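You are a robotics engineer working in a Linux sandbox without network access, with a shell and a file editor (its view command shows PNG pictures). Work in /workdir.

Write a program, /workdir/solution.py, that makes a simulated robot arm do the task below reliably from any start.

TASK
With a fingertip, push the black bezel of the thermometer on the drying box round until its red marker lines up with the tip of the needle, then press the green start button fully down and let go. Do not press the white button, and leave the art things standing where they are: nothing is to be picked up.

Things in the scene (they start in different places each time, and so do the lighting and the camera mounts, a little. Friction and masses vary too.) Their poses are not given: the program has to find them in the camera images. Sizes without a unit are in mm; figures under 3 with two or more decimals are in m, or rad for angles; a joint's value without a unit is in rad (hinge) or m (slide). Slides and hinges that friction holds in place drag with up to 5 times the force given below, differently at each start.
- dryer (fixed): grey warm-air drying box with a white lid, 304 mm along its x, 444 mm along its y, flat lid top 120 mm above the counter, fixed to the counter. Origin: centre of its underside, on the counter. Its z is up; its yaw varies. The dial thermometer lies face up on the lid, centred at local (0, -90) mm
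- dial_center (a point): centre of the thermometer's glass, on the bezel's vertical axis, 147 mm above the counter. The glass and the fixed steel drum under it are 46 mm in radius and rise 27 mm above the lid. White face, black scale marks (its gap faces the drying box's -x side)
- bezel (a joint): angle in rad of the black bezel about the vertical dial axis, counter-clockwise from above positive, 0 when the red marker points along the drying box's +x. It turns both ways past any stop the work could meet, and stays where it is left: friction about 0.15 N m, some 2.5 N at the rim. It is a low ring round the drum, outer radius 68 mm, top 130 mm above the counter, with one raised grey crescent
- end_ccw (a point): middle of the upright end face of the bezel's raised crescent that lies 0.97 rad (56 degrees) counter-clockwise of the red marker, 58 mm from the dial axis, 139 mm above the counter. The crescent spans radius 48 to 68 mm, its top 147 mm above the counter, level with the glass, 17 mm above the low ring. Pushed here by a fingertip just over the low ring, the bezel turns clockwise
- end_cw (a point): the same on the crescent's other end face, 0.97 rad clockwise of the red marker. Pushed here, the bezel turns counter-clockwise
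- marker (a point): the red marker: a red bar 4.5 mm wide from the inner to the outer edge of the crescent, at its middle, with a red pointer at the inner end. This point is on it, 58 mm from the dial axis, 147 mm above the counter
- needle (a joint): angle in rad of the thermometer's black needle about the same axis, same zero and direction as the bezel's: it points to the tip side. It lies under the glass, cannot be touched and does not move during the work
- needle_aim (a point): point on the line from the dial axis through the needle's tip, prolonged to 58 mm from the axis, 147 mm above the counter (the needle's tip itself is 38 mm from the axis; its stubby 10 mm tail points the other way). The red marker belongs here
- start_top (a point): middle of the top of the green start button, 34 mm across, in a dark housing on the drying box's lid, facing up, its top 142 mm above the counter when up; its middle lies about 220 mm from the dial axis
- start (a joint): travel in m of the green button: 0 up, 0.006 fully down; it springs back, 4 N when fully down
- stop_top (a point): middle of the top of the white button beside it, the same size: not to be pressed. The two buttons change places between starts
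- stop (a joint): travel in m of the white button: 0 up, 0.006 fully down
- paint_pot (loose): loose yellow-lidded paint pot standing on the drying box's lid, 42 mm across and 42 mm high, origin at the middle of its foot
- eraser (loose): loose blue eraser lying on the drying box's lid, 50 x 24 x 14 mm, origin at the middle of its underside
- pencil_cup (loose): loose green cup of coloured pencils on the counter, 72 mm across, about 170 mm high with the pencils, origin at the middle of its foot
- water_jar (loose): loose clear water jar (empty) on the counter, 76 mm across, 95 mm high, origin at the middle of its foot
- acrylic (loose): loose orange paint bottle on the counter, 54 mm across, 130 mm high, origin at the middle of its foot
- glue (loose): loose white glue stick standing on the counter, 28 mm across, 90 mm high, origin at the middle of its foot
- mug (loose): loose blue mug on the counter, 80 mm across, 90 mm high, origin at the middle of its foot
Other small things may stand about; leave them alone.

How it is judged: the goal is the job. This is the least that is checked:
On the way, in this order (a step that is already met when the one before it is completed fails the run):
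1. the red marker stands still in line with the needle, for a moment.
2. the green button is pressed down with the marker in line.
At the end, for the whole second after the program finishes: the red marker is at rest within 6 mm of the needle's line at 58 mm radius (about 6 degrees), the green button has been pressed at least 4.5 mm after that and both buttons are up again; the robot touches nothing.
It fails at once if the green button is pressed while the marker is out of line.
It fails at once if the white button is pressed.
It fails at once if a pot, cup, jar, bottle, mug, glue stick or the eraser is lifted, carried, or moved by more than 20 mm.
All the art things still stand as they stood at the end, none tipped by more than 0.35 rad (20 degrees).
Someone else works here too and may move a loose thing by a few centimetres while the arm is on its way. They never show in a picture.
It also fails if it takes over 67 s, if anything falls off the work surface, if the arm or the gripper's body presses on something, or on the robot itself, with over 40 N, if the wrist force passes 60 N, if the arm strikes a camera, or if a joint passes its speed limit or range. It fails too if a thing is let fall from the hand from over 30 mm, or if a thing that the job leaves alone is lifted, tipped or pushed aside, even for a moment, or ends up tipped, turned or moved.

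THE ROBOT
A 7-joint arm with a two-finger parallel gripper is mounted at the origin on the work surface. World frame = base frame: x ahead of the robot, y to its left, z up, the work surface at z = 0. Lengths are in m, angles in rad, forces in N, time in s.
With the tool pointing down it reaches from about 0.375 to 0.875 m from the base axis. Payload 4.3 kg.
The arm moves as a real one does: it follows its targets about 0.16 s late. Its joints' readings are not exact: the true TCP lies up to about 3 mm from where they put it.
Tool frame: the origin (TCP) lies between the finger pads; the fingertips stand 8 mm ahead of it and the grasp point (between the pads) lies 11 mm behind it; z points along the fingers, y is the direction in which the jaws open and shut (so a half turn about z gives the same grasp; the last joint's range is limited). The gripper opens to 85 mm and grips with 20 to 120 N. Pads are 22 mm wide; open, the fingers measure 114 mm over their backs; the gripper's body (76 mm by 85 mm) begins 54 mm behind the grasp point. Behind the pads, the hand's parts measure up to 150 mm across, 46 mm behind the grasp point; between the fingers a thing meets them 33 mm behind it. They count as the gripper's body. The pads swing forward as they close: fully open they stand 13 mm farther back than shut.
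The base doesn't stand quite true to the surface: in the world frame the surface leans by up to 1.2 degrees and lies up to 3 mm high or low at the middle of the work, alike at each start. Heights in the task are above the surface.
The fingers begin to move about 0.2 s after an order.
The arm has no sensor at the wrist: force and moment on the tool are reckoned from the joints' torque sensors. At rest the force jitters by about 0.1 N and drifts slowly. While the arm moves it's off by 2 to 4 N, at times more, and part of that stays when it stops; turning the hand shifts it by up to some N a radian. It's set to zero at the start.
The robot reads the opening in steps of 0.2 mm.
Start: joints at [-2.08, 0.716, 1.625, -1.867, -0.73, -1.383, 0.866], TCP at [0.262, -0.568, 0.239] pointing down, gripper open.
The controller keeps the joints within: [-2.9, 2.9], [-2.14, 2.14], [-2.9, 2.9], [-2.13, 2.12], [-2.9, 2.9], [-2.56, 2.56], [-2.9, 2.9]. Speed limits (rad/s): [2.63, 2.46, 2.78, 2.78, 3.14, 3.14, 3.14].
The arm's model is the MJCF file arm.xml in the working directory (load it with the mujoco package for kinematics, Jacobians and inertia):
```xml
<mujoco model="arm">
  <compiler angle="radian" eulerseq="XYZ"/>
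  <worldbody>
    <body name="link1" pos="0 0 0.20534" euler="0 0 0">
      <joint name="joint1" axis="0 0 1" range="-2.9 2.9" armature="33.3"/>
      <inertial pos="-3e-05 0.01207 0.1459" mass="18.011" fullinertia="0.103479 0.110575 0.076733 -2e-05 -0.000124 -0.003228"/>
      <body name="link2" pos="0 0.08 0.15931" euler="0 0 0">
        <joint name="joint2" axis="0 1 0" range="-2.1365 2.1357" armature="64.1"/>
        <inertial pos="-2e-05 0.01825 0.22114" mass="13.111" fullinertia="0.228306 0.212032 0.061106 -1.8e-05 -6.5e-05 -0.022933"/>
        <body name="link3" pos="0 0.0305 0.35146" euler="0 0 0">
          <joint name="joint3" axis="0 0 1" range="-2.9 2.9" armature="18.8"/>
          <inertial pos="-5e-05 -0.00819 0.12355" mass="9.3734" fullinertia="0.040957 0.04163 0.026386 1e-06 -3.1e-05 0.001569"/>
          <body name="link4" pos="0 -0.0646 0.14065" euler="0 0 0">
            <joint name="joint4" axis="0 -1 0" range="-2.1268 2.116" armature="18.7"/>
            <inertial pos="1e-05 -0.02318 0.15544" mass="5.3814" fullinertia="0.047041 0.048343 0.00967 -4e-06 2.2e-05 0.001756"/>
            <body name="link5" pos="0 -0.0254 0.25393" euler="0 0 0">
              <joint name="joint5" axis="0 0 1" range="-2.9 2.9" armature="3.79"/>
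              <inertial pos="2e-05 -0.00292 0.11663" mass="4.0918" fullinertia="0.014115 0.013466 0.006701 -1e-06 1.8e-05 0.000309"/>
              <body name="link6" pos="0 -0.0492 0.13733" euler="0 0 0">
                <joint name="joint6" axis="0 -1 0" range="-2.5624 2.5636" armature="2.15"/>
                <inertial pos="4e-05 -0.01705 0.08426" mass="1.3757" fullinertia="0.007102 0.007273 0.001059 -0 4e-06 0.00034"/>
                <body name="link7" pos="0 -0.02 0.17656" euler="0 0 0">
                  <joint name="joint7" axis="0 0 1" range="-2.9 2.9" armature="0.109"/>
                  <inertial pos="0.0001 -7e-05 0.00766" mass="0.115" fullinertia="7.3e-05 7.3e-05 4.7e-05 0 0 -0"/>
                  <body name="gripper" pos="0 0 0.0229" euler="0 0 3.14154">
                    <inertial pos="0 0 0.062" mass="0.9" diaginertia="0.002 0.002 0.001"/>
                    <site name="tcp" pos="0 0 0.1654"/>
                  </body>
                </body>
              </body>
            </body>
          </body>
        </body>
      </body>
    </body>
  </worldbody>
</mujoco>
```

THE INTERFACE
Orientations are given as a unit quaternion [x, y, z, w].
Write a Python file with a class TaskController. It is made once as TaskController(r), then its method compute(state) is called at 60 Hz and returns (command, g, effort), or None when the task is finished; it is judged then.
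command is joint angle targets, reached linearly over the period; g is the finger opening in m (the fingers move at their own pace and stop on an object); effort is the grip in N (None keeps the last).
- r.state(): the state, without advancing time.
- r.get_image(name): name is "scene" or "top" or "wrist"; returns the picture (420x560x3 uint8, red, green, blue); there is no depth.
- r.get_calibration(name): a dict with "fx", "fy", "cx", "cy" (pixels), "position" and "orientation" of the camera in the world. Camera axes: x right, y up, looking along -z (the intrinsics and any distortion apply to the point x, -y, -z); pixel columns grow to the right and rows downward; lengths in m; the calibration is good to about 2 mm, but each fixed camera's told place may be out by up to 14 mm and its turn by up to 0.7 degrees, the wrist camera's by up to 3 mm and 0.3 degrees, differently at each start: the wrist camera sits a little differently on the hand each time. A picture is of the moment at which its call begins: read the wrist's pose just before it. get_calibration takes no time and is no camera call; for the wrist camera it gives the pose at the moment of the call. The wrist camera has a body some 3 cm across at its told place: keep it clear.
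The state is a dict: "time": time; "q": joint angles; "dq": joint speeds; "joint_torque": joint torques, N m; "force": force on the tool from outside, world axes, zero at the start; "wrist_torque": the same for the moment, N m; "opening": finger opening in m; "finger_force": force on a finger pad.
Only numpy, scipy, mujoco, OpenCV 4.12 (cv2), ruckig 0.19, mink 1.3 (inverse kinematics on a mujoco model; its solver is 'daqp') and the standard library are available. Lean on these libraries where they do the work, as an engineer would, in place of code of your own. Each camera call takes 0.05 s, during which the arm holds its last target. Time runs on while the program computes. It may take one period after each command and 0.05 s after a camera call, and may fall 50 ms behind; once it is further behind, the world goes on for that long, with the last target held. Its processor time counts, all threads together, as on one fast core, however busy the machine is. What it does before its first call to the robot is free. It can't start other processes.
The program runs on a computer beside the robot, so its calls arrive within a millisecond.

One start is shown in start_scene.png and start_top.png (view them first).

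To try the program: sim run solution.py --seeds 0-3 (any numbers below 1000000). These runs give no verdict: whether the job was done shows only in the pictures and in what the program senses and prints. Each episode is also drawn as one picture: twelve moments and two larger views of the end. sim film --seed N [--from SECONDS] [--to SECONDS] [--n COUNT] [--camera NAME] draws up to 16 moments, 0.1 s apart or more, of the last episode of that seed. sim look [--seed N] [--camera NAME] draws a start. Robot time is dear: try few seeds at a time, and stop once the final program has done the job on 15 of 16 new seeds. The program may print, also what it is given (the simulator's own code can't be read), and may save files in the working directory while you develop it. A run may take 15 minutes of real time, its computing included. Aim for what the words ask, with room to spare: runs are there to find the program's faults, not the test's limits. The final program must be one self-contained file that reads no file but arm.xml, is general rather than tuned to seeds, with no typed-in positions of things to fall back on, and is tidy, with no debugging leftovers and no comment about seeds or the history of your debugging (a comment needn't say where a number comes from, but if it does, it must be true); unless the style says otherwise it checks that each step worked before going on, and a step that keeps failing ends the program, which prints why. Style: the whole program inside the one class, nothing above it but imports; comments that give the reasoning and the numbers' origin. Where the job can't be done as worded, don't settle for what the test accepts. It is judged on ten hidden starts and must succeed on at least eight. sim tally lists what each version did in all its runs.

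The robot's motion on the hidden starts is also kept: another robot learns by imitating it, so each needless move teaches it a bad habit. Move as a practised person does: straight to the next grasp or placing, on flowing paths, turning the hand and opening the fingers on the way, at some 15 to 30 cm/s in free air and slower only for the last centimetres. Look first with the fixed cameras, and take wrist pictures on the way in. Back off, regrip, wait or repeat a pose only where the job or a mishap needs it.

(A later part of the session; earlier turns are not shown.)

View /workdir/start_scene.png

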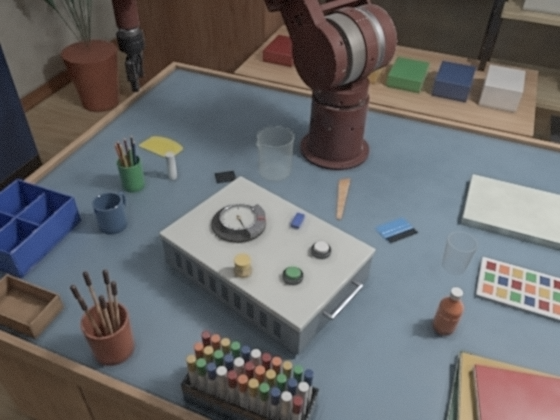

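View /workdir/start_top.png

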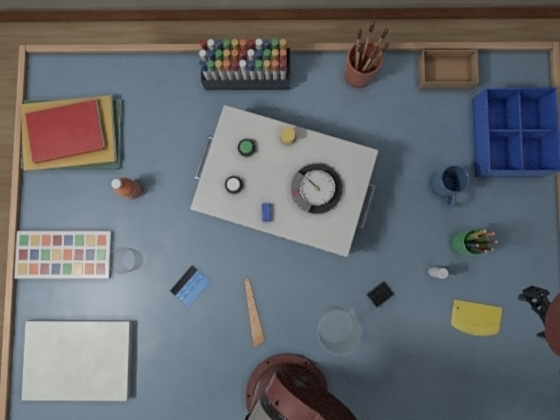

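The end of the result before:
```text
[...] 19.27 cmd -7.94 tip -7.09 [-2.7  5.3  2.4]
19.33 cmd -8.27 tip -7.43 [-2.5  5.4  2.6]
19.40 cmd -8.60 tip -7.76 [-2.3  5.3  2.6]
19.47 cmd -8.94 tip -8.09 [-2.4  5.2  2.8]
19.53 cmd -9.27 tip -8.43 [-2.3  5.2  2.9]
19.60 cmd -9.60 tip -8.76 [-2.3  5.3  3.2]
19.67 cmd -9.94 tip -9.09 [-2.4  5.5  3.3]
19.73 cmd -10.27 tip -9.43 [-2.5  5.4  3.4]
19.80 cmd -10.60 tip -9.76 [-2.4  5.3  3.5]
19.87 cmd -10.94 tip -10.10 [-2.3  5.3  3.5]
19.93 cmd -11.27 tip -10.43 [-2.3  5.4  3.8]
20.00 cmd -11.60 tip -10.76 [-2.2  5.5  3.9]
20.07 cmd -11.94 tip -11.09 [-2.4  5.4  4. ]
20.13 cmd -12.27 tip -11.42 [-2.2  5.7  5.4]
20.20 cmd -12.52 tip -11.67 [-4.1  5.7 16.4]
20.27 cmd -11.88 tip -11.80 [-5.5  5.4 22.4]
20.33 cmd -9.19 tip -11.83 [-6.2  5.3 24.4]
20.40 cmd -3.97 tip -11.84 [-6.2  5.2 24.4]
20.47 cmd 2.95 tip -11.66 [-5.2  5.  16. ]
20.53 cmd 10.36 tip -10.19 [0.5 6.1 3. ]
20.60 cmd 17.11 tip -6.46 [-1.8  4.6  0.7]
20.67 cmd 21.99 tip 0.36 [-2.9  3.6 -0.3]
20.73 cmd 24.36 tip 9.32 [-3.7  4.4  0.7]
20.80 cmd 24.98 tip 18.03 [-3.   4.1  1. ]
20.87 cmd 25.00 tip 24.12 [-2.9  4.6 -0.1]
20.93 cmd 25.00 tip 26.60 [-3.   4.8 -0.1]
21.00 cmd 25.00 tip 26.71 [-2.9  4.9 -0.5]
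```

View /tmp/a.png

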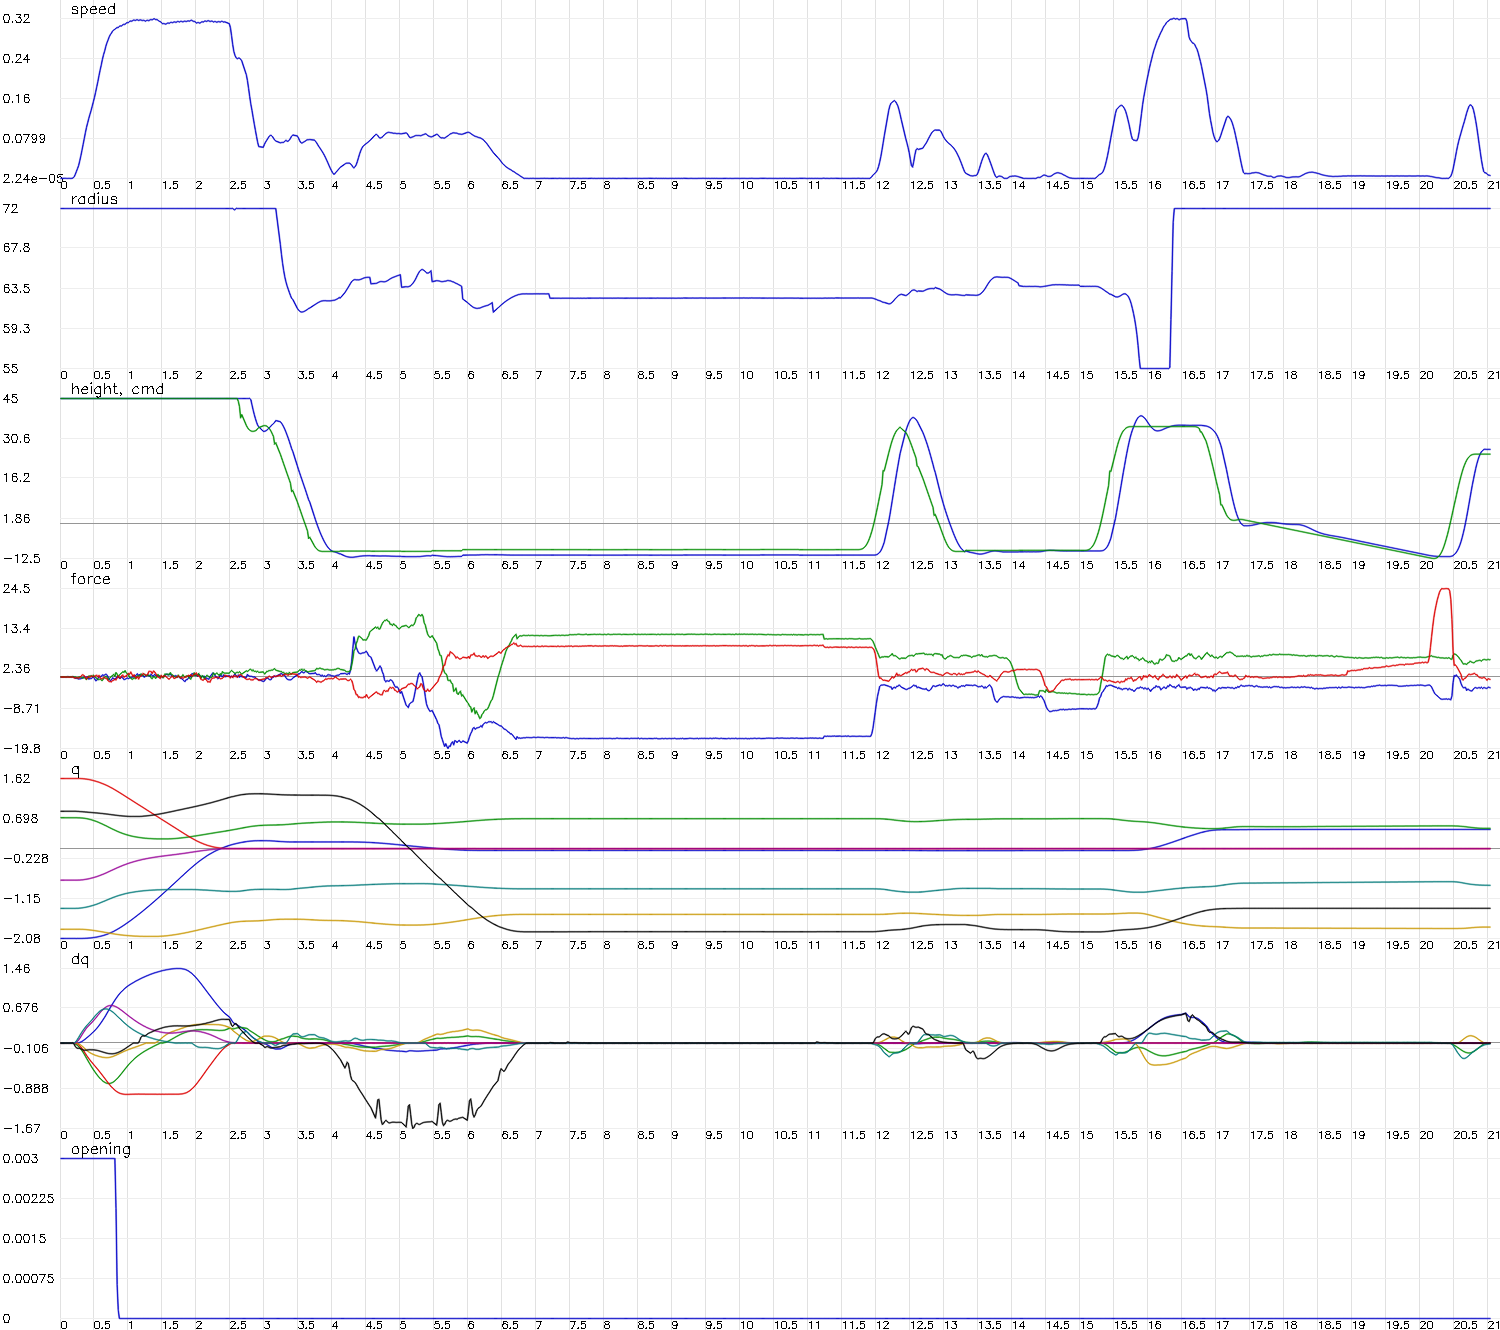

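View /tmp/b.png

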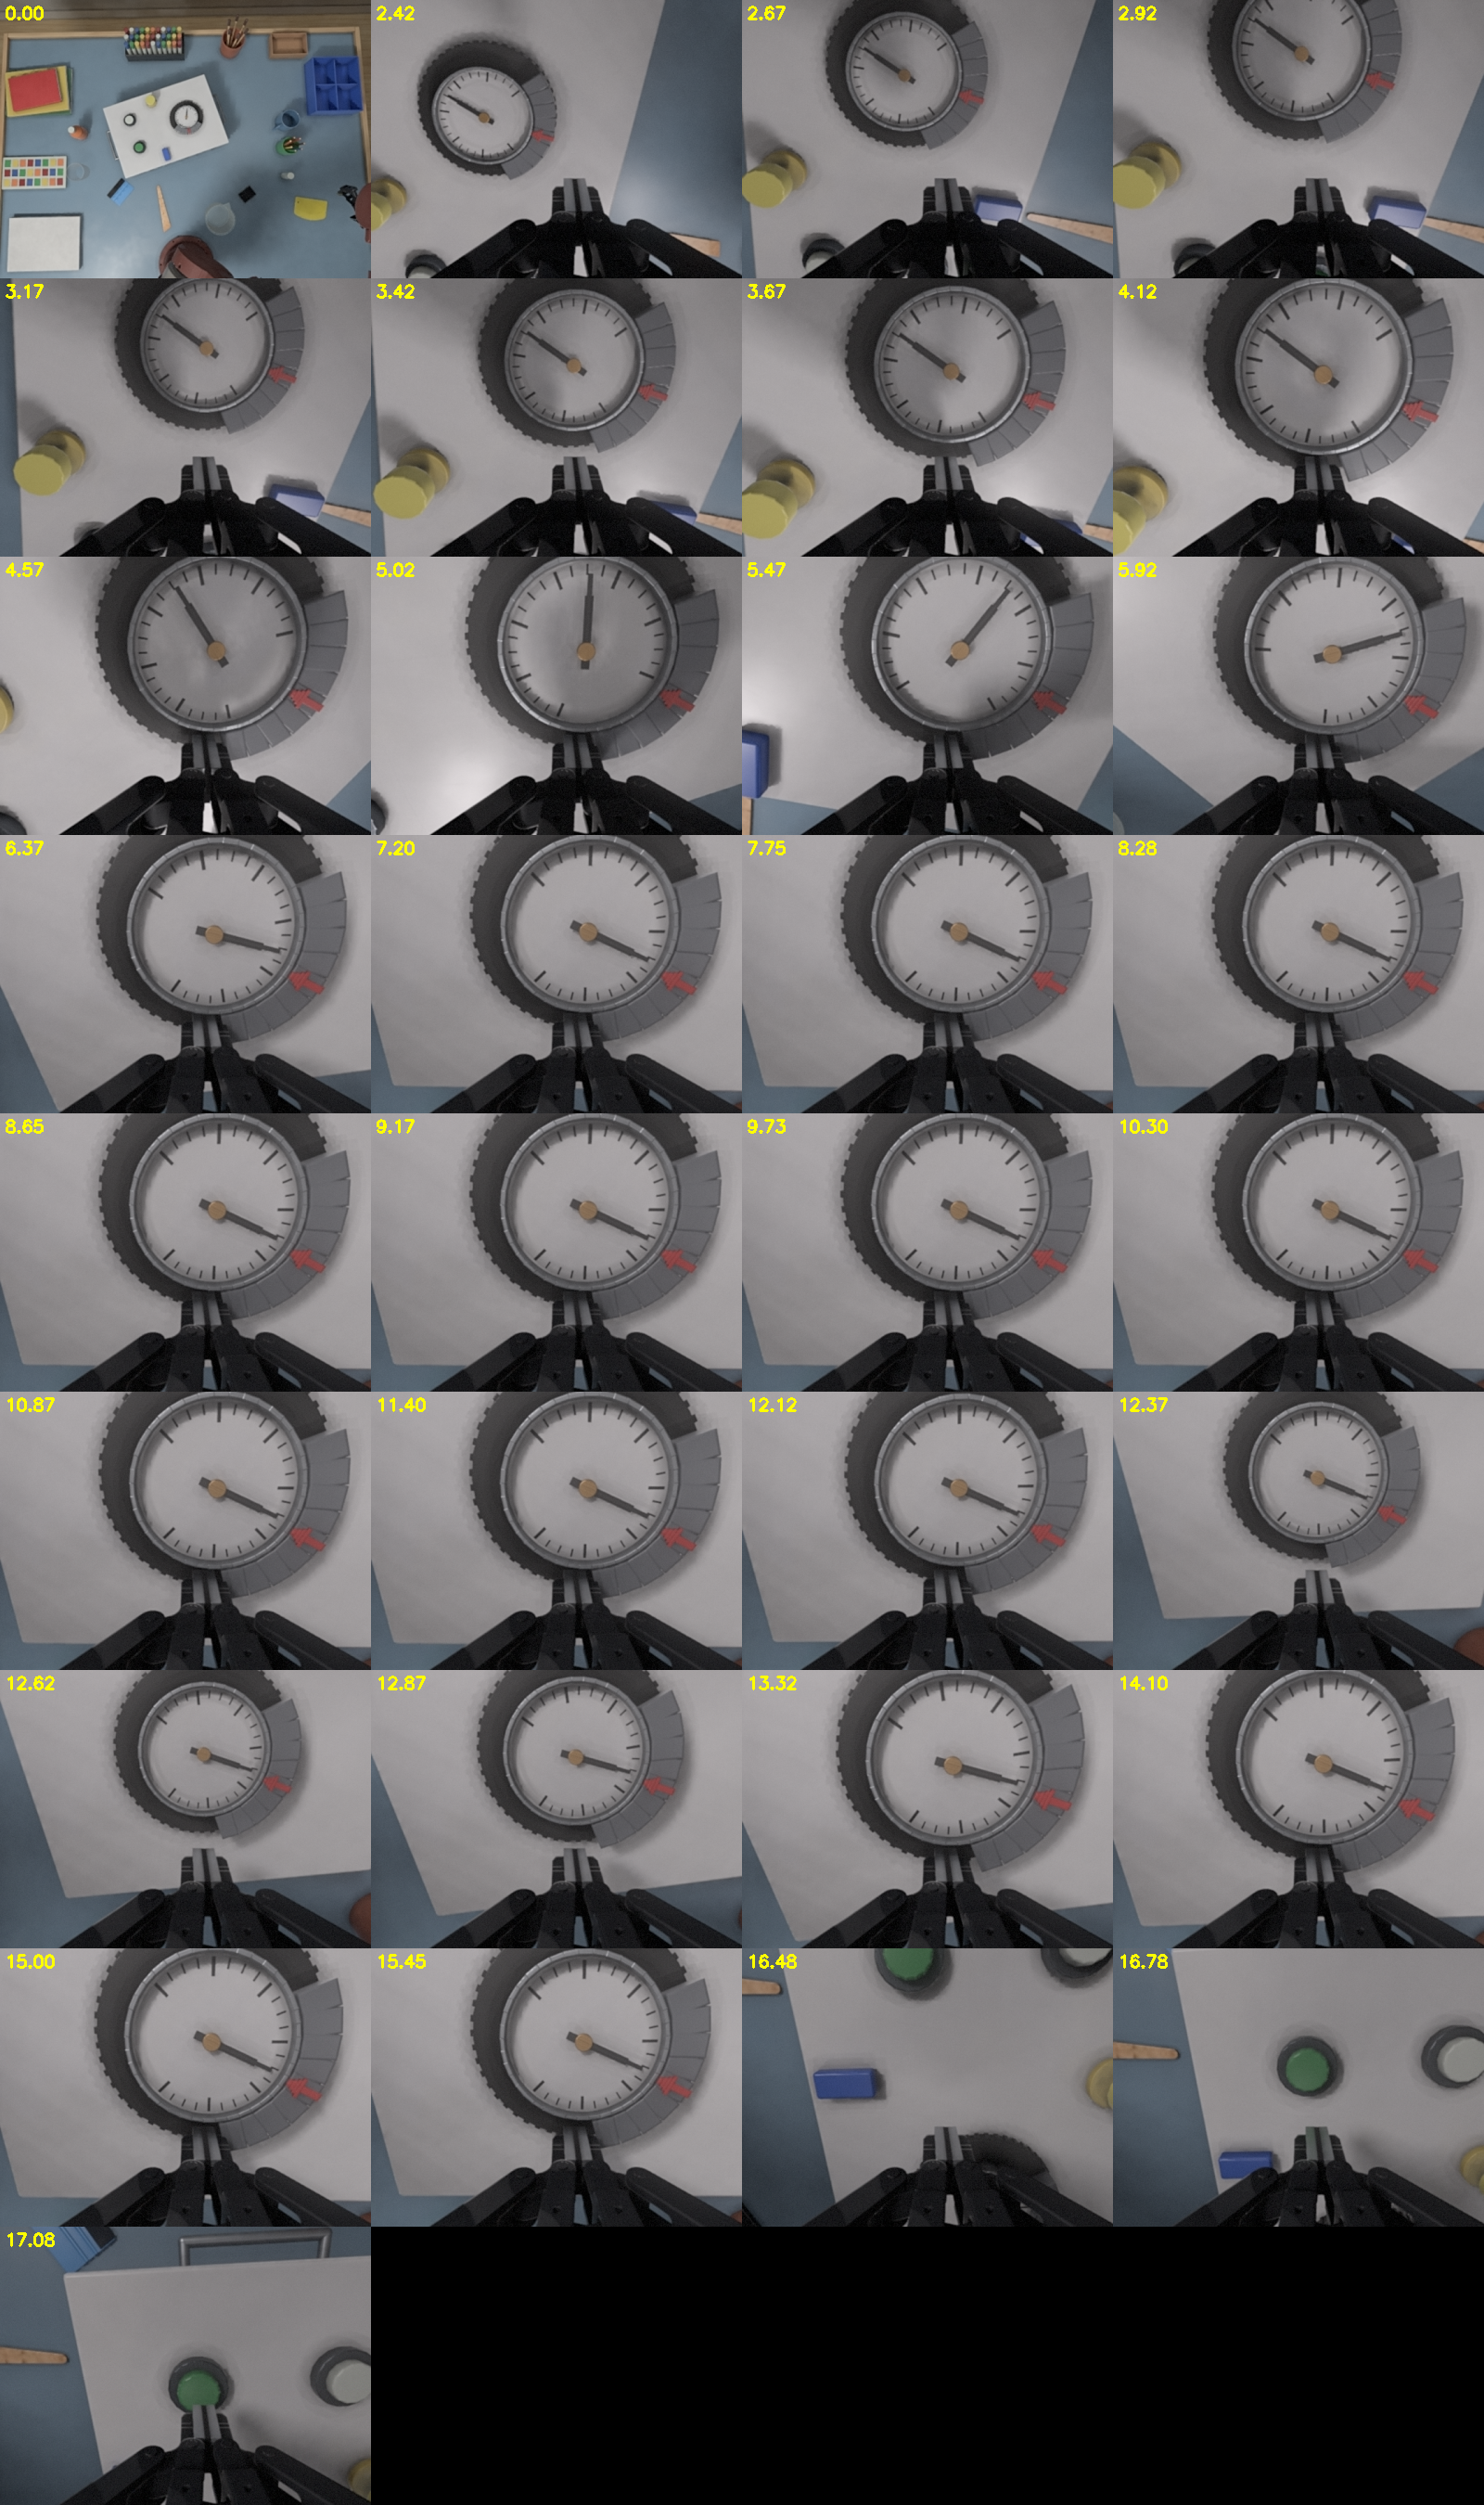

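```bash
cd /workdir; cat > solution.py <<'E'
import cv2
import mink
import mujoco
import numpy as np
import ruckig
from scipy.ndimage import gaussian_filter1d
from scipy.optimize import least_squares
from scipy.spatial.transform import Rotation


class TaskController:
    """Turns the thermometer's bezel to its needle, then presses the green button.

    The shut fingertips drop in behind one end of the crescent and sweep round the dial. The
    hand turns with the bezel, which keeps the wrist camera over the dial, so marker and needle
    are compared in one and the same picture all the way. Lengths are in m, angles in rad about
    the world's z; "side" is +1 for a counter-clockwise push and -1 for a clockwise one.
    Steps are generators that yield once per control period.
    """

    # From the task and the robot's description.
    PERIOD, SHUTTER, LAG = 1 / 60, 0.05, 0.16
    GLASS_Z, GLASS_R, BEZEL_R, CRESCENT_HALF = 0.147, 0.046, 0.068, 0.97
    BUTTON_Z, BUTTON_R, BUTTON_FROM_DIAL, BUTTON_TRAVEL = 0.142, 0.017, 0.22, 0.006
    TIP_AHEAD = 0.008
    # Half sizes of the shut fingertips: the pads' 22 mm width, and about 15 mm over both pads.
    TIP_HALF_X, TIP_HALF_Y = 0.011, 0.0075

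    # Fingertip heights over the glass. Pushing: a little over halfway down the 17 mm end face.
    # Hovering: 20 mm over the paint pot, the tallest thing on the lid.
    PUSH_HEIGHT, HOVER_HEIGHT = -0.009, 0.035
    DRUM_GAP = 0.006        # the wrist camera's 3 mm of error, and as much again for tracking
    END_GAP = 0.008         # between fingertip and end face while dropping in
    BUTTON_DOUBT = 0.007    # in height: 1.2 degrees of lean over 220 mm, plus the camera's error
    WRIST_RANGE = 2.72      # joint 7's 2.9, less room for what the wrist pictures change
    AIM = 0.025             # push on while the marker is farther than this from the needle
    IN_LINE = 0.06          # never press with more error than this; the task allows 0.10
    GRIP = 60.0             # N; well over the pushing force, so the fingers stay together
    BUMP = 38.0             # N; the stiffest bezel takes 14 N, pad friction and sensor error add
    BOTTOMED = 8.0          # N; twice what the button's spring can give
    TRIES = 3

    # Speed, acceleration and jerk of the parts that the hand's motion is the sum of.
    LIMITS = {"pivot": (0.27, 0.45, 2.5), "height": (0.12, 0.45, 3.0), "arc": (1.4, 2.0, 10.0),
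              "twist": (2.0, 3.0, 12.0), "elbow": (1.1, 2.0, 8.0)}

    def __init__(self, r):
        cv2.setNumThreads(1)    # all threads' time counts, so more of them only cost
        model = mujoco.MjModel.from_xml_path("arm.xml")
        self.planned, self.sensed = mink.Configuration(model), mink.Configuration(model)
        self.hand_task = mink.FrameTask("tcp", "site", position_cost=1.0, orientation_cost=0.5)
        self.elbow_task = mink.PostureTask(model, cost=np.array([0, 0, 0.02, 0, 0, 0, 0]))
        self.joint_limits = [mink.ConfigurationLimit(model, min_distance_from_limits=0.03)]
        self.r = r
        self.state = None
        self.paths = {}
        self.clock = self.early = self.last_picture = 0.0
        self.radius = self.GLASS_R + self.DRUM_GAP + self.TIP_HALF_X
        self.dial = self.marker = self.needle = self.button_offset = None
        self.script = self.run()

    def compute(self, state):
        self.state = state
        self.clock = max(self.clock, state["time"])
        if next(self.script, "finished") == "finished":
            return None
        self.clock = max(self.clock, state["time"] + self.PERIOD + self.early)
        return self.joint_targets(), 0.0, self.GRIP

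    # ---------------------------------------------------------------- the job

    def run(self):
        self.start_paths()
        try:
            self.survey()
            yield from self.set_marker()
            yield from self.press_start()
        except RuntimeError as reason:
            print(f"Giving up: {reason}")
        yield from self.come_to_rest()

    def survey(self):
        """Find dial, marker, needle and green button with a fixed camera."""
        for name in ("top", "scene"):
            view = self.picture(name)
            dial = self.find_dial(view)
            if dial is None:
                continue
            marker, button = self.read_marker(view, dial), self.find_button(view, dial)
            if marker is not None and button is not None:
                # Should glare hide the needle from afar, the wrist camera will supply it.
                self.dial, self.marker, self.needle = dial, marker, self.read_needle(view, dial)
                # As an offset it sheds most of the camera's error once the dial is seen close.
                self.button_offset = button - dial
                return
        raise RuntimeError("neither fixed camera shows the dial's marker and the green button")

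    def set_marker(self):
        """Leaves the hand on its way to the button, with the marker confirmed in line."""
        for _ in range(self.TRIES):
            side, turn, twist = self.choose_push()
            trouble = yield from self.drop_in(side, turn, twist)
            if not trouble:
                trouble = yield from self.push(side, twist)
                # Ease off the end face while rising, or the finger would drag the bezel on.
                self.move("arc", self.now("arc") - side * 0.06)
            self.move("height", self.dial[2] + self.HOVER_HEIGHT)
            if not trouble:
                trouble = yield from self.leave_dial()
            if not trouble:
                return
            print(f"Bezel: {trouble}")
            self.move("pivot", self.dial[:2])
            yield from self.come_to_rest()
        raise RuntimeError(f"the marker is not on the needle after {self.TRIES} tries")

    def choose_push(self):
        """The side, the turn and the hand's twist from facing the dial that need least motion.

        The twist is zero unless joint 7 would run out of range during the sweep.
        """
        gap = np.pi if self.needle is None else self.needle - self.marker
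        options = []
        for side in (1, -1):
            turn = side * gap % (2 * np.pi)
            middle = self.wrist_angle(self.marker + side * (turn / 2 - self.lead(0.0)))
            reach = abs(middle) + turn / 2 + self.END_GAP / self.radius
            excess = max(0.0, reach - self.WRIST_RANGE)
            options.append((turn + 2 * excess, side, turn, np.sign(middle) * excess))
        return min(options)[1:]

    def drop_in(self, side, turn, twist):
        """Travel to the crescent's trailing end and sink behind it. Returns any trouble."""
        radius = self.GLASS_R + self.DRUM_GAP + self.tip_extent(twist)[0]
        behind = side * (self.lead(twist) + self.END_GAP / radius)
        # Of the equivalent entry angles, the one from which joint 7 can make the whole sweep.
        middle = self.wrist_angle(self.marker + side * (turn / 2 - self.lead(0.0)))
        entry = self.azimuth(self.dial) - middle - np.pi - side * turn / 2
        entry += self.wrap(self.marker - behind - entry)
        self.redescribe(radius, entry)
        self.move("pivot", self.dial[:2])
        self.move("twist", twist, duration=self.time_left("pivot") - 0.2)
        self.move("elbow", 0.0)     # elbow up, or joint 4 meets its limit at the dial's near side

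        height, seen, deadline = None, False, self.clock + 7.0
        # The sweep may start before the descent ends: closing END_GAP takes it 0.45 s.
        while height != self.PUSH_HEIGHT or self.time_left("height") > 0.3:
            if self.clock > deadline:
                return "the wrist camera cannot make out the dial"
            if np.linalg.norm(self.state["force"]) > self.BUMP:
                return "the hand bumped on its way in"
            if self.picture_due(0.28) and self.in_wrist_view(self.dial):
                seen = yield from self.look_at_dial()
                if seen:
                    if abs(self.wrap(self.needle - self.marker - side * turn)) > 0.25:
                        return "the needle is not where it seemed from afar"
                    self.move("pivot", self.dial[:2])
                    self.move("arc", entry + self.wrap(self.marker - behind - entry))
                    if height is not None:
                        self.move("height", self.dial[2] + height)
            # Timed to make one curve with the travel, but past hovering height only when the
            # latest picture was good and the hand is all but over its place.
            to_go = max(self.time_left("pivot"), self.time_left("twist"))
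            if height is None and to_go < 0.75:
                height = self.HOVER_HEIGHT
                self.move("height", self.dial[2] + height)
            elif height == self.HOVER_HEIGHT and seen and to_go < 0.4:
                height = self.PUSH_HEIGHT
                self.move("height", self.dial[2] + height)
            yield
        return None

    def push(self, side, twist):
        """Sweep the crescent along until the marker meets the needle. Returns any trouble."""
        stop, give, deadline = self.stop_angle(side, twist), 0.0, self.clock + 8.0
        times, arcs = [], []
        while self.clock < deadline:
            if np.linalg.norm(self.state["force"]) > self.BUMP:
                return "the bezel resists too much"
            # The arm gives by some mm under the bezel's drag. That shows as the finger trailing
            # the target of one lag ago, and the goal is set as much farther on.
            times.append(self.clock)
            arcs.append(self.now("arc")[0])
            finger = self.finger_angle()
            trail = side * (np.interp(self.state["time"] - self.LAG, times, arcs) - finger)
            give += 0.15 * (np.clip(trail, 0.0, 0.15) - give)
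            self.move("arc", stop + side * give)
            there = side * (stop - finger) < self.AIM / 2
            if self.picture_due(0.1 if there else 0.5) and (yield from self.look_at_dial()):
                stop = self.stop_angle(side, twist)
                if there and side * (stop - self.finger_angle()) < self.AIM:
                    return None
                self.move("pivot", self.dial[:2])
            yield
        return "the marker did not reach the needle"

    def stop_angle(self, side, twist):
        """The finger's angle at which the marker will be on the needle."""
        finger = self.finger_angle()
        # A marker a little past the needle must not count as a whole turn short of it.
        short = (side * (self.needle - self.marker) + 1.0) % (2 * np.pi) - 1.0
        # Before contact, reckon with 4 mm less slack than there should be: stopping short is
        # mended by the next picture, overshooting only by changing ends.
        slack = side * self.wrap(self.marker - finger) - self.lead(twist) - 0.004 / self.radius
        return finger + side * (short + max(0.0, slack))

    def leave_dial(self):
        """Set off for the button, reading the dial once the finger is off it. Returns trouble."""
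        while self.now("height")[0] < self.dial[2] + 0.002:
            yield
        self.head_for(self.dial + self.button_offset)
        # The hand follows its target one lag later, so it is still over the dial then.
        clear = self.clock + self.LAG
        while self.clock < clear:
            yield
        for _ in range(self.TRIES):
            if (yield from self.look_at_dial()):
                error = self.wrap(self.needle - self.marker)
                if abs(error) < self.IN_LINE:
                    return None
                return f"the marker is {np.degrees(error):.1f} degrees off"
        return "the dial cannot be read after the push"

    def head_for(self, button):
        """Travel to over the button; the heading swings with the arm, so joint 7 can rest."""
        arm = self.radius * self.unit(self.goal("arc")[0])
        swing = self.azimuth(button) - self.azimuth(np.r_[self.goal("pivot"), 0.0] + arm)
        self.move("pivot", (button - arm)[:2])
        self.move("twist", self.goal("twist") + swing, duration=self.time_left("pivot") - 0.2)

    def press_start(self):
        button = self.dial + self.button_offset
        for _ in range(self.TRIES):
            idle_force = yield from self.reach_button(button)
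            pressed = yield from self.press_down(button, idle_force)
            # Drop what the target is ahead of the finger at once: each mm of it is some 20 N.
            self.place("height", self.fingertip()[2])
            self.move("height", self.dial[2] + self.HOVER_HEIGHT)
            if pressed:
                return
            print("Button: it did not go down to its stop")
            yield from self.come_to_rest()
        raise RuntimeError(f"the green button is not pressed after {self.TRIES} tries")

    def reach_button(self, button):
        """Curve down to just over the button, correcting its place from wrist pictures.

        Returns the upward force that is read on the way, with nothing touched.
        """
        arm = self.radius * self.unit(self.goal("arc")[0])
        forces, lowering = [], False
        while not lowering or self.time_left("height") > 0:
            if not lowering and self.time_left("pivot") < 0.4:
                lowering = True
                self.move("height", button[2] + self.BUTTON_DOUBT, end_speed=-0.02)
            if (self.picture_due(0.3) and self.fingertip()[2] > button[2] + 0.03
                    and self.in_wrist_view(button)):
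                seen = self.refine_button((yield from self.wrist_picture()), button)
                if seen is not None:
                    button[:2] = seen
                    self.move("pivot", (button - arm)[:2])
            forces.append(self.state["force"][2])
            yield
        return np.median(forces[-20:])

    def press_down(self, button, idle_force):
        """Sink until the button is on its stop. Returns whether it got there."""
        floor = button[2] - self.BUTTON_TRAVEL - self.BUTTON_DOUBT - 0.002
        self.move("height", floor, speed=0.02)
        creeping = False
        while self.time_left("height") > -2 * self.LAG:
            force = self.state["force"][2] - idle_force
            if force > self.BOTTOMED:
                # Stopped higher than the stop can lie, the finger is on something else.
                return self.fingertip()[2] < button[2] - self.BUTTON_TRAVEL + self.BUTTON_DOUBT
            # Creep once the spring is felt or is due: at 6 mm/s the lag is only 1 mm.
            if not creeping and (force > 1.5 or self.now("height")[0] < button[2] - 0.001):
                creeping = True
                self.move("height", floor, speed=0.006)
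            yield
        return False

    def come_to_rest(self):
        while max(self.time_left(part) for part in self.paths) > -self.LAG:
            yield

    # ---------------------------------------------------------------- geometry

    @staticmethod
    def wrap(angle):
        return (angle + np.pi) % (2 * np.pi) - np.pi

    @staticmethod
    def unit(angle):
        return np.stack([np.cos(angle), np.sin(angle), np.zeros_like(angle)], axis=-1)

    def tip_extent(self, twist):
        """The fingertips' half sizes across and along their path round the dial."""
        c, s = abs(np.cos(twist)), abs(np.sin(twist))
        return self.TIP_HALF_X * c + self.TIP_HALF_Y * s, self.TIP_HALF_X * s + self.TIP_HALF_Y * c

    def lead(self, twist):
        """The angle from the fingertips' middle to the marker while they touch the end face."""
        return self.CRESCENT_HALF + self.tip_extent(twist)[1] / (self.GLASS_R + self.DRUM_GAP)

    @staticmethod
    def azimuth(point):
        """Joint 1 with the hand over a point, elbow up; arm.xml's side offsets sum to 49 mm."""
        return np.arctan2(point[1], point[0]) + 0.049 / np.hypot(point[0], point[1])

    def wrist_angle(self, arc):
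        """Joint 7, roughly, with the finger at this angle on the dial and the hand facing it."""
        return self.wrap(self.azimuth(self.dial) - arc - np.pi)

    def fingertip(self):
        self.sensed.update(self.state["q"])
        tcp = self.sensed.get_transform_frame_to_world("tcp", "site")
        return tcp.apply(np.array([0.0, 0.0, self.TIP_AHEAD]))

    def finger_angle(self):
        """Where round the dial the fingertip really is, counted like the planned arc."""
        x, y, _ = self.fingertip() - self.dial
        arc = self.now("arc")[0]
        return arc + self.wrap(np.arctan2(y, x) - arc)

    # ---------------------------------------------------------------- motion
    # The fingertip is at pivot + radius * unit(arc), at the given height, and the tool's x (the
    # camera's side) points at the pivot, turned by the twist. Each part has a jerk-limited path
    # of its own that can be re-aimed at any time, so strokes overlap and flow into each other.

    def start_paths(self):
        self.planned.update(self.state["q"])
        tool = self.planned.get_transform_frame_to_world("tcp", "site").rotation().as_matrix()
        arc = np.arctan2(tool[1, 0], tool[0, 0]) - np.pi
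        tip = self.fingertip()
        for part, value in (("pivot", (tip - self.radius * self.unit(arc))[:2]), ("arc", arc),
                            ("height", tip[2]), ("twist", 0.0), ("elbow", self.state["q"][2])):
            self.place(part, value)

    def redescribe(self, radius, arc):
        """Give the resting hand a new radius and arc, without moving it."""
        old_arc = self.now("arc")[0]
        shift = self.radius * self.unit(old_arc) - radius * self.unit(arc)
        self.place("pivot", self.now("pivot") + shift[:2])
        self.place("twist", self.now("twist") + old_arc - arc)
        self.place("arc", arc)
        self.radius = radius

    def place(self, part, value):
        """Put a part at rest at a value."""
        value = np.atleast_1d(value)
        self.move(part, value, start=(value, 0 * value, 0 * value))

    def move(self, part, goal, speed=None, end_speed=0.0, duration=0.0, start=None):
        """Send a part to a goal, by default from where it is and at the speed it has."""
        goal = np.array(goal, dtype=float, ndmin=1)
        size = len(goal)
        top_speed, acceleration, jerk = self.LIMITS[part]
        request = ruckig.InputParameter(size)
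        request.current_position, request.current_velocity, request.current_acceleration = (
            list(values) for values in start or self.motion(part))
        request.target_position, request.target_velocity = list(goal), [end_speed] * size
        request.max_velocity = [speed or top_speed] * size
        request.max_acceleration, request.max_jerk = [acceleration] * size, [jerk] * size
        request.synchronization = ruckig.Synchronization.Phase      # straight, where it can be
        if duration > 0:
            request.minimum_duration = duration
        path = ruckig.Trajectory(size)
        ruckig.Ruckig(size).calculate(request, path)
        self.paths[part] = (path, self.clock, goal)

    def motion(self, part):
        """A part's position, speed and acceleration."""
        path, began, _ = self.paths[part]
        return np.array(path.at_time(self.clock - began))

    def now(self, part):
        return self.motion(part)[0]

    def goal(self, part):
        return self.paths[part][2]

    def time_left(self, part):
        path, began, _ = self.paths[part]
        return began + path.duration - self.clock

    def joint_targets(self):
        arc = self.now("arc")[0]
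        position = (np.r_[self.now("pivot"), self.now("height") + self.TIP_AHEAD]
                    + self.radius * self.unit(arc))
        heading = arc + np.pi + self.now("twist")[0]
        rotation = mink.SO3.from_z_radians(heading) @ mink.SO3.from_x_radians(np.pi)
        self.hand_task.set_target(mink.SE3.from_rotation_and_translation(rotation, position))
        posture = np.zeros(7)
        posture[2] = self.now("elbow")[0]
        self.elbow_task.set_target(posture)
        for _ in range(2):
            velocity = mink.solve_ik(self.planned, [self.hand_task, self.elbow_task], self.PERIOD,
                                     "daqp", damping=1e-6, limits=self.joint_limits)
            self.planned.integrate_inplace(velocity, self.PERIOD)
        return self.planned.q.copy()

    # ---------------------------------------------------------------- vision
    # Pictures are resampled on level planes of known height, so everything is measured in m.

    def picture(self, name):
        calibration = self.r.get_calibration(name)
        return calibration, self.r.get_image(name).astype(np.float32)

    def picture_due(self, interval):
        return self.clock - self.last_picture >= interval

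    def wrist_picture(self):
        """The target to be held is sent half a camera call early, so the arm keeps its pace."""
        self.early = self.SHUTTER / 2
        yield
        self.early = 0.0
        self.last_picture = self.clock
        return self.picture("wrist")

    def in_wrist_view(self, point):
        """Whether a point is well inside the picture and above the fingers, at about row 270."""
        column, row = self.project(self.r.get_calibration("wrist"), point)
        return 50 < column < 510 and 20 < row < 250

    def look_at_dial(self):
        """Update dial, marker and needle from a wrist picture. Returns whether it was good."""
        view = yield from self.wrist_picture()
        dial = self.fit_rim(view, self.find_hub(view, self.dial))
        marker = None if dial is None else self.read_marker(view, dial)
        if marker is None:
            return False
        # The needle stands still, so an earlier reading serves when glare hides it.
        needle = self.read_needle(view, dial)
        self.dial, self.marker = dial, marker
        self.needle = self.needle if needle is None else needle
        return self.needle is not None

    @staticmethod
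    def project(camera, points):
        turn = Rotation.from_quat(camera["orientation"]).as_matrix()
        x, y, z = np.moveaxis((points - camera["position"]) @ turn, -1, 0)
        return (np.float32(camera["cx"] - camera["fx"] * x / z),
                np.float32(camera["cy"] + camera["fy"] * y / z))

    def sample(self, view, points):
        """The colours at a 2-D array of world points; black outside the picture."""
        camera, image = view
        return cv2.remap(image, *self.project(camera, points), cv2.INTER_LINEAR)

    @staticmethod
    def grid(centre, half, step):
        """A level square of world points."""
        count = round(half / step)
        x, y = np.meshgrid(*[np.arange(-count, count + 1) * step] * 2)
        return centre + np.stack([x, y, 0 * x], axis=-1)

    def spokes(self, centre, angles, radii):
        """Level world points round a centre: a row per angle, a column per radius."""
        return centre + self.unit(angles)[:, None] * radii[None, :, None]

    @staticmethod
    def grey(colours):
        return cv2.cvtColor(colours, cv2.COLOR_RGB2GRAY)

    @staticmethod
    def tint(colours, channel):
        """How far one channel stands above both others, as a share of the brightness."""
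        own = colours[..., channel]
        others = np.maximum(colours[..., channel - 1], colours[..., channel - 2])
        return (own - others) / (np.maximum(own, others) + 20)

    def find_dial(self, view):
        """Match a dark ring between a light face and a light lid, anywhere within reach."""
        step = 0.003
        points = self.grid(np.array([0.45, 0.0, self.GLASS_Z - 0.005]), 0.5, step)
        radius = np.linalg.norm(self.grid(np.zeros(3), 0.075, step), axis=-1)
        ring = np.float32((radius < self.GLASS_R) | (radius > self.BEZEL_R))
        match = cv2.matchTemplate(self.grey(self.sample(view, points)), ring, cv2.TM_CCOEFF_NORMED)
        _, score, _, (column, row) = cv2.minMaxLoc(match)
        if score < 0.55:
            return None
        near = np.clip(match[row - 2:row + 3, column - 2:column + 3] - 0.8 * score, 0, None)
        row, column = row + len(ring) // 2, column + len(ring) // 2
        places = points[row - 2:row + 3, column - 2:column + 3, :2]
        return np.r_[np.tensordot(near, places) / near.sum(), self.GLASS_Z]

    def find_button(self, view, dial):
        """The green spot at about the given distance from the dial that has lid all round it."""
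        step = 0.002
        points = self.grid(np.r_[dial[:2], self.BUTTON_Z], self.BUTTON_FROM_DIAL + 0.06, step)
        colours = self.sample(view, points)
        green = self.tint(colours, 1)
        # Centre minus surround answers to a spot, not to a green surface or a colour cast.
        spot = (cv2.GaussianBlur(green, (0, 0), 0.6 * self.BUTTON_R / step)
                - cv2.GaussianBlur(green, (0, 0), 1.2 * self.BUTTON_R / step))
        spot[abs(np.linalg.norm(points - dial, axis=-1) - self.BUTTON_FROM_DIAL) > 0.035] = 0
        angles = np.linspace(0, 2 * np.pi, 36, endpoint=False)

        def surround(centre, radius):
            ring = self.sample(view, self.spokes(centre, angles, np.array([radius])))
            return np.median(self.tint(ring, 2))

        while spot.max() > 0.03:
            best = np.unravel_index(spot.argmax(), spot.shape)
            distance = np.linalg.norm(points - points[best], axis=-1)
            # The green pencil cup has the blue counter round it instead of the white lid.
            if abs(surround(points[best], 0.04) - surround(dial, 0.085)) < 0.05:
                disc = (distance < 1.5 * self.BUTTON_R) & (green > green[best] / 2)
                return points[disc].mean(axis=0)
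            spot[distance < 0.04] = 0
        return None

    def refine_button(self, view, button):
        """The middle of the green patch in a wrist picture, if the fingers hide little of it."""
        step = 0.0005
        # The patch takes in the button's side, so its middle lies a little under the top.
        points = self.grid(button - [0, 0, 0.003], 2 * self.BUTTON_R, step)
        green = self.tint(self.sample(view, points), 1)
        patch = np.uint8(green > max(0.05, np.percentile(green, 92) / 2))
        outlines, _ = cv2.findContours(patch, cv2.RETR_EXTERNAL, cv2.CHAIN_APPROX_NONE)
        if not outlines:
            return None
        outline = max(outlines, key=cv2.contourArea)
        middle, radius = cv2.minEnclosingCircle(outline)
        whole = cv2.contourArea(outline) > 0.8 * np.pi * radius ** 2
        if not whole or abs(radius * step / self.BUTTON_R - 1.05) > 0.15:
            return None
        return points[0, 0, :2] + step * np.array(middle)

    def find_hub(self, view, dial):
        """The needle's brass hub near the supposed centre; that centre if none shows."""
        step = 0.0007
        points = self.grid(dial, 0.04, step)    # a fixed camera can be out by some 30 mm
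        red, green, blue = cv2.split(self.sample(view, points))
        yellow = cv2.GaussianBlur(np.minimum(red, green) - blue, (0, 0), 0.003 / step)
        best = np.unravel_index(yellow.argmax(), yellow.shape)
        return points[best] if yellow[best] - np.median(yellow) > 6 else dial

    def fit_rim(self, view, centre):
        """The glass's centre in 3-D, from the known radius of the drum's bright outer edge."""
        eye = view[0]["position"]
        marker = self.read_marker(view, centre)
        if marker is None:
            return None
        # Beside the grey crescent the edge has too little contrast.
        clear = self.CRESCENT_HALF + 0.1
        angles = marker + np.linspace(clear, 2 * np.pi - clear, 80)
        for span, fine in ((0.007, False), (0.002, True)):
            points = self.spokes(centre, angles, self.GLASS_R + np.arange(-span, span, 0.0002))
            grey = self.grey(self.sample(view, points))
            # In the logarithm the step onto the black ring beats those within the face, but it
            # lies a little too far out; plain brightness then places it better.
            slope = gaussian_filter1d(grey if fine else np.log(grey + 5), 2, axis=1, order=1,
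                                      mode="nearest")
            rays = (points[np.arange(len(angles)), slope.argmin(axis=1)] - eye)[grey.min(1) > 0]
            if len(rays) < 30:
                return None

            def misfit(guess):
                hits = eye + rays * (guess[2] - eye[2]) / rays[:, 2:]
                return np.linalg.norm(hits - guess, axis=1) - self.GLASS_R

            fit = least_squares(misfit, centre, loss="cauchy", f_scale=0.0004, max_nfev=25)
            centre = fit.x
        # Lean and height of the surface cannot put the glass more than 15 mm from its height.
        good = np.mean(abs(fit.fun) < 0.0006) > 0.7 and abs(centre[2] - self.GLASS_Z) < 0.015
        return centre if good else None

    def read_marker(self, view, dial):
        """The direction of the red bar on the crescent."""
        angles = np.radians(np.arange(0, 360, 0.5))
        colours = self.sample(view, self.spokes(dial, angles, np.linspace(0.051, 0.065, 15)))
        red = gaussian_filter1d(self.tint(colours, 0).mean(axis=1), 2, mode="wrap")
        red -= np.median(red)
        if red.max() < 0.05:
            return None
        peak = angles[red.argmax()]
        offsets = self.wrap(angles - peak)
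        weights = np.clip(red - red.max() / 2, 0, None) * (abs(offsets) < 0.2)
        return peak + np.average(offsets, weights=weights)

    def read_needle(self, view, dial):
        """The direction of the needle's long end."""
        step = 0.0005
        points = self.grid(dial, 0.036, step)
        grey = self.grey(self.sample(view, points))
        # A closing wider than the needle leaves the face as it is lit, broad shadows included.
        face = cv2.morphologyEx(grey, cv2.MORPH_CLOSE, np.ones((17, 17), np.uint8))
        dark = 1 - (grey + 1) / (face + 1)
        x, y, _ = np.moveaxis(points - dial, -1, 0)
        # Outside the 10 mm tail and inside the scale marks, only the needle is dark.
        band = (np.hypot(x, y) > 0.012) & (np.hypot(x, y) < 0.031)
        x, y, dark = x[band], y[band], dark[band]
        bins = np.int32(np.degrees(np.arctan2(y, x)) // 3) % 120
        profile = np.bincount(bins, dark) / np.bincount(bins)
        if profile.max() - np.median(profile) < 0.12:
            return None
        rough = np.radians(3 * profile.argmax() + 1.5)
        along = x * np.cos(rough) + y * np.sin(rough)
        across = y * np.cos(rough) - x * np.sin(rough)
        weights = np.clip(dark - 0.6 * profile.max(), 0, None) * (along > 0) * (abs(across) < 0.005)
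        # The shaft's own slope is free of the parallax from its lying under the glass.
        return rough + np.arctan(np.polyfit(along, across, 1, w=np.sqrt(weights))[0])
E
python dev/offline.py; bash dev/go.sh 1;python dev/show.py -1
```

View /tmp/a.png

```text
[596.3   4.5] -171.0 -8.1 [-116.5  189.7] 0.064 [627.4  -5.7] -169.4 -6.9 [-113.   186.3] 0.043
[ 563.3 -100.2] -149.4 21.6 [ 22.5 230.9] 0.045 [ 540.1 -101.1] -150.7 21.9 [ 21.9 233.9] 0.043
[ 563.7 -119.3] 175.6 -51.0 [ 46.2 223. ] 0.034 [ 581.7 -102.3] -179.8 -51.2 [ 43.8 219. ] 0.038
[552.8 -97. ] -168.5 -1.9 [ -1.8 221.9] 0.038 [555.  -75.3] -166.8 -3.5 [ -3.6 216. ] 0.036
[ 601.6 -106.1] -120.2 -37.5 [-123.7  199. ] 0.033 [ 609.8 -116.9] -123.1 -37.3 [-124.4  202.4] 0.032
[563.8 -68. ] 147.9 -2.1 [ 12.7 216.7] 0.034 None
[570.9 -99.2] -168.0 59.6 [ 68.  221.6] 0.043 [588.4 -95.3] -167.5 59.0 [ 69.6 220.5] 0.048
[563.6 -25.6] -144.0 -36.5 [ 96.  201.5] 0.044 [558.6 -11.8] -146.3 -36.8 [ 99.6 200.3] 0.043
[590.2 -18.2] 179.2 60.7 [ 11.3 221.3] 0.044 [609.6  -8.7] -178.3 60.0 [ 15.5 218.5] 0.045
[ 588.3 -110.8] 143.4 -26.9 [-67.5 219.6] 0.043 [590.1 -97.3] 155.4 -27.3 [-74.7 212.2] 0.044
[ 577.7 -110. ] 121.7 -12.1 [118.4 191.8] 0.044 [599.2 -87.7] 136.7 None [107.4 186.2] 0.042
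[ 585.7 -132.5] -134.5 13.7 [-20.4 220.9] 0.044 [ 597.4 -145.9] -137.7 15.2 [-16.4 228.4] 0.048
None 0.012
None 0.004
(array([ 542. , -104.2,  151.5]), -168.4, -3.0) 0.035
(array([ 542.9, -100.6,  148.9]), -168.6, -2.6) 0.035
(array([543.2, -99.5, 148.4]), -168.7, -4.1) 0.022
(array([543. , -99.2, 148.3]), -168.6, -3.7) 0.022
(array([543.1, -99.2, 148.1]), -168.8, -3.7) 0.022
(array([542.9, -99.1, 147.3]), -168.7, -3.5) 0.024
(array([542.7, -99.1, 146.8]), -168.7, -3.8) 0.022
(array([542.6, -99.2, 146.4]), -168.7, -3.8) 0.023
(array([542.5, -99.2, 146. ]), -168.8, -3.7) 0.023
(array([542.7, -99.6, 145.9]), -168.4, -3.4) 0.026
(array([ 543. , -100.2,  145.8]), -168.8, -3.9) 0.028
(array([ 543.4, -100.1,  145.5]), -168.5, -2.7) 0.028
(array([543.9, -99.7, 145.2]), -168.7, -3.2) 0.025
(array([543.8, -99.4, 145.4]), -169.2, -4.0) 0.03
(array([ 542.7, -100. ,  146. ]), -168.6, -3.9) 0.024
(array([542.9, -99.8, 146. ]), -169.2, -3.9) 0.02
(array([543. , -98.7, 146.1]), -168.8, -3.9) 0.018
seed 1: ran (13.53 s)
  peaks (forces smoothed over 0.04 s; joint_speed as a share of its limit): {'wrist_N': 20.13, 'joint_speed': 0.57}
seed 1 drawn, picture: /workdir/pics/film_18_1.png
1 run
0.0 plan (1, np.float64(2.8430274050287307), np.float64(-0.0)) [596.3   4.5 147. ] -171.0 -8.1
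2.42 look True [610.6 -16.7 151.1] m -170.9 n -7.6 err 163.3 | r 113.3 h 80.9 lead -14.2
2.75 look True [611.5 -14.2 149.7] m -170.9 n -7.4 err 163.6 | r 74.1 h 76.8 lead 35.8
3.08 look True [611.4 -13.5 149.3] m -171.1 n -7.2 err 163.9 | r 87.0 h 42.8 lead 62.2
3.42 look True [611.7 -13.4 148.5] m -170.9 n -7.0 err 163.9 | r 73.7 h 36.8 lead 70.3
3.75 look True [611.8 -13.6 148.2] m -170.9 n -7.1 err 163.8 | r 61.8 h 22.0 lead 72.5
3.82 push
4.3 look True [611.5 -13.5 147.6] m -170.8 n -7.0 err 163.8 | r 63.3 h -9.9 lead 68.2
4.85 look True [610.6 -12.7 147.7] m -145.2 n -7.2 err 137.9 | r 63.4 h -9.8 lead 64.0
5.4 look True [608.9 -12.7 147.6] m -102.1 n -7.2 err 94.9 | r 64.3 h -9.8 lead 63.6
5.95 look True [607.6 -13.6 147.3] m -59.2 n -7.6 err 51.6 | r 63.2 h -9.5 lead 63.6
6.5 look True [607.3 -15.  147.2] m -17.8 n -7.3 err 10.4 | r 62.8 h -9.2 lead 63.9
7.05 look True [607.4 -15.5 147.2] m -8.3 n -7.4 err 0.9 | r 63.9 h -9.3 lead 63.6
7.38 look True [607.4 -15.5 147.2] m -8.1 n -7.6 err 0.5 | r 64.0 h -9.1 lead 63.6
7.88 look True [607.4 -15.5 147.3] m -7.6 n -7.3 err 0.3 | r 63.6 h 1.9 lead 65.1
8.82 button [491.  174.2 142.3] [490.7 175.2] [540.7  81.3 183.1]
9.17 button [490.7 175.2 142.3] [489.7 176.5] [501.2 154.6 183. ]
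9.68 press
11.25 pressed True [489.8 176.6 135.7]
gaps [669  16] [17. 67.]
```

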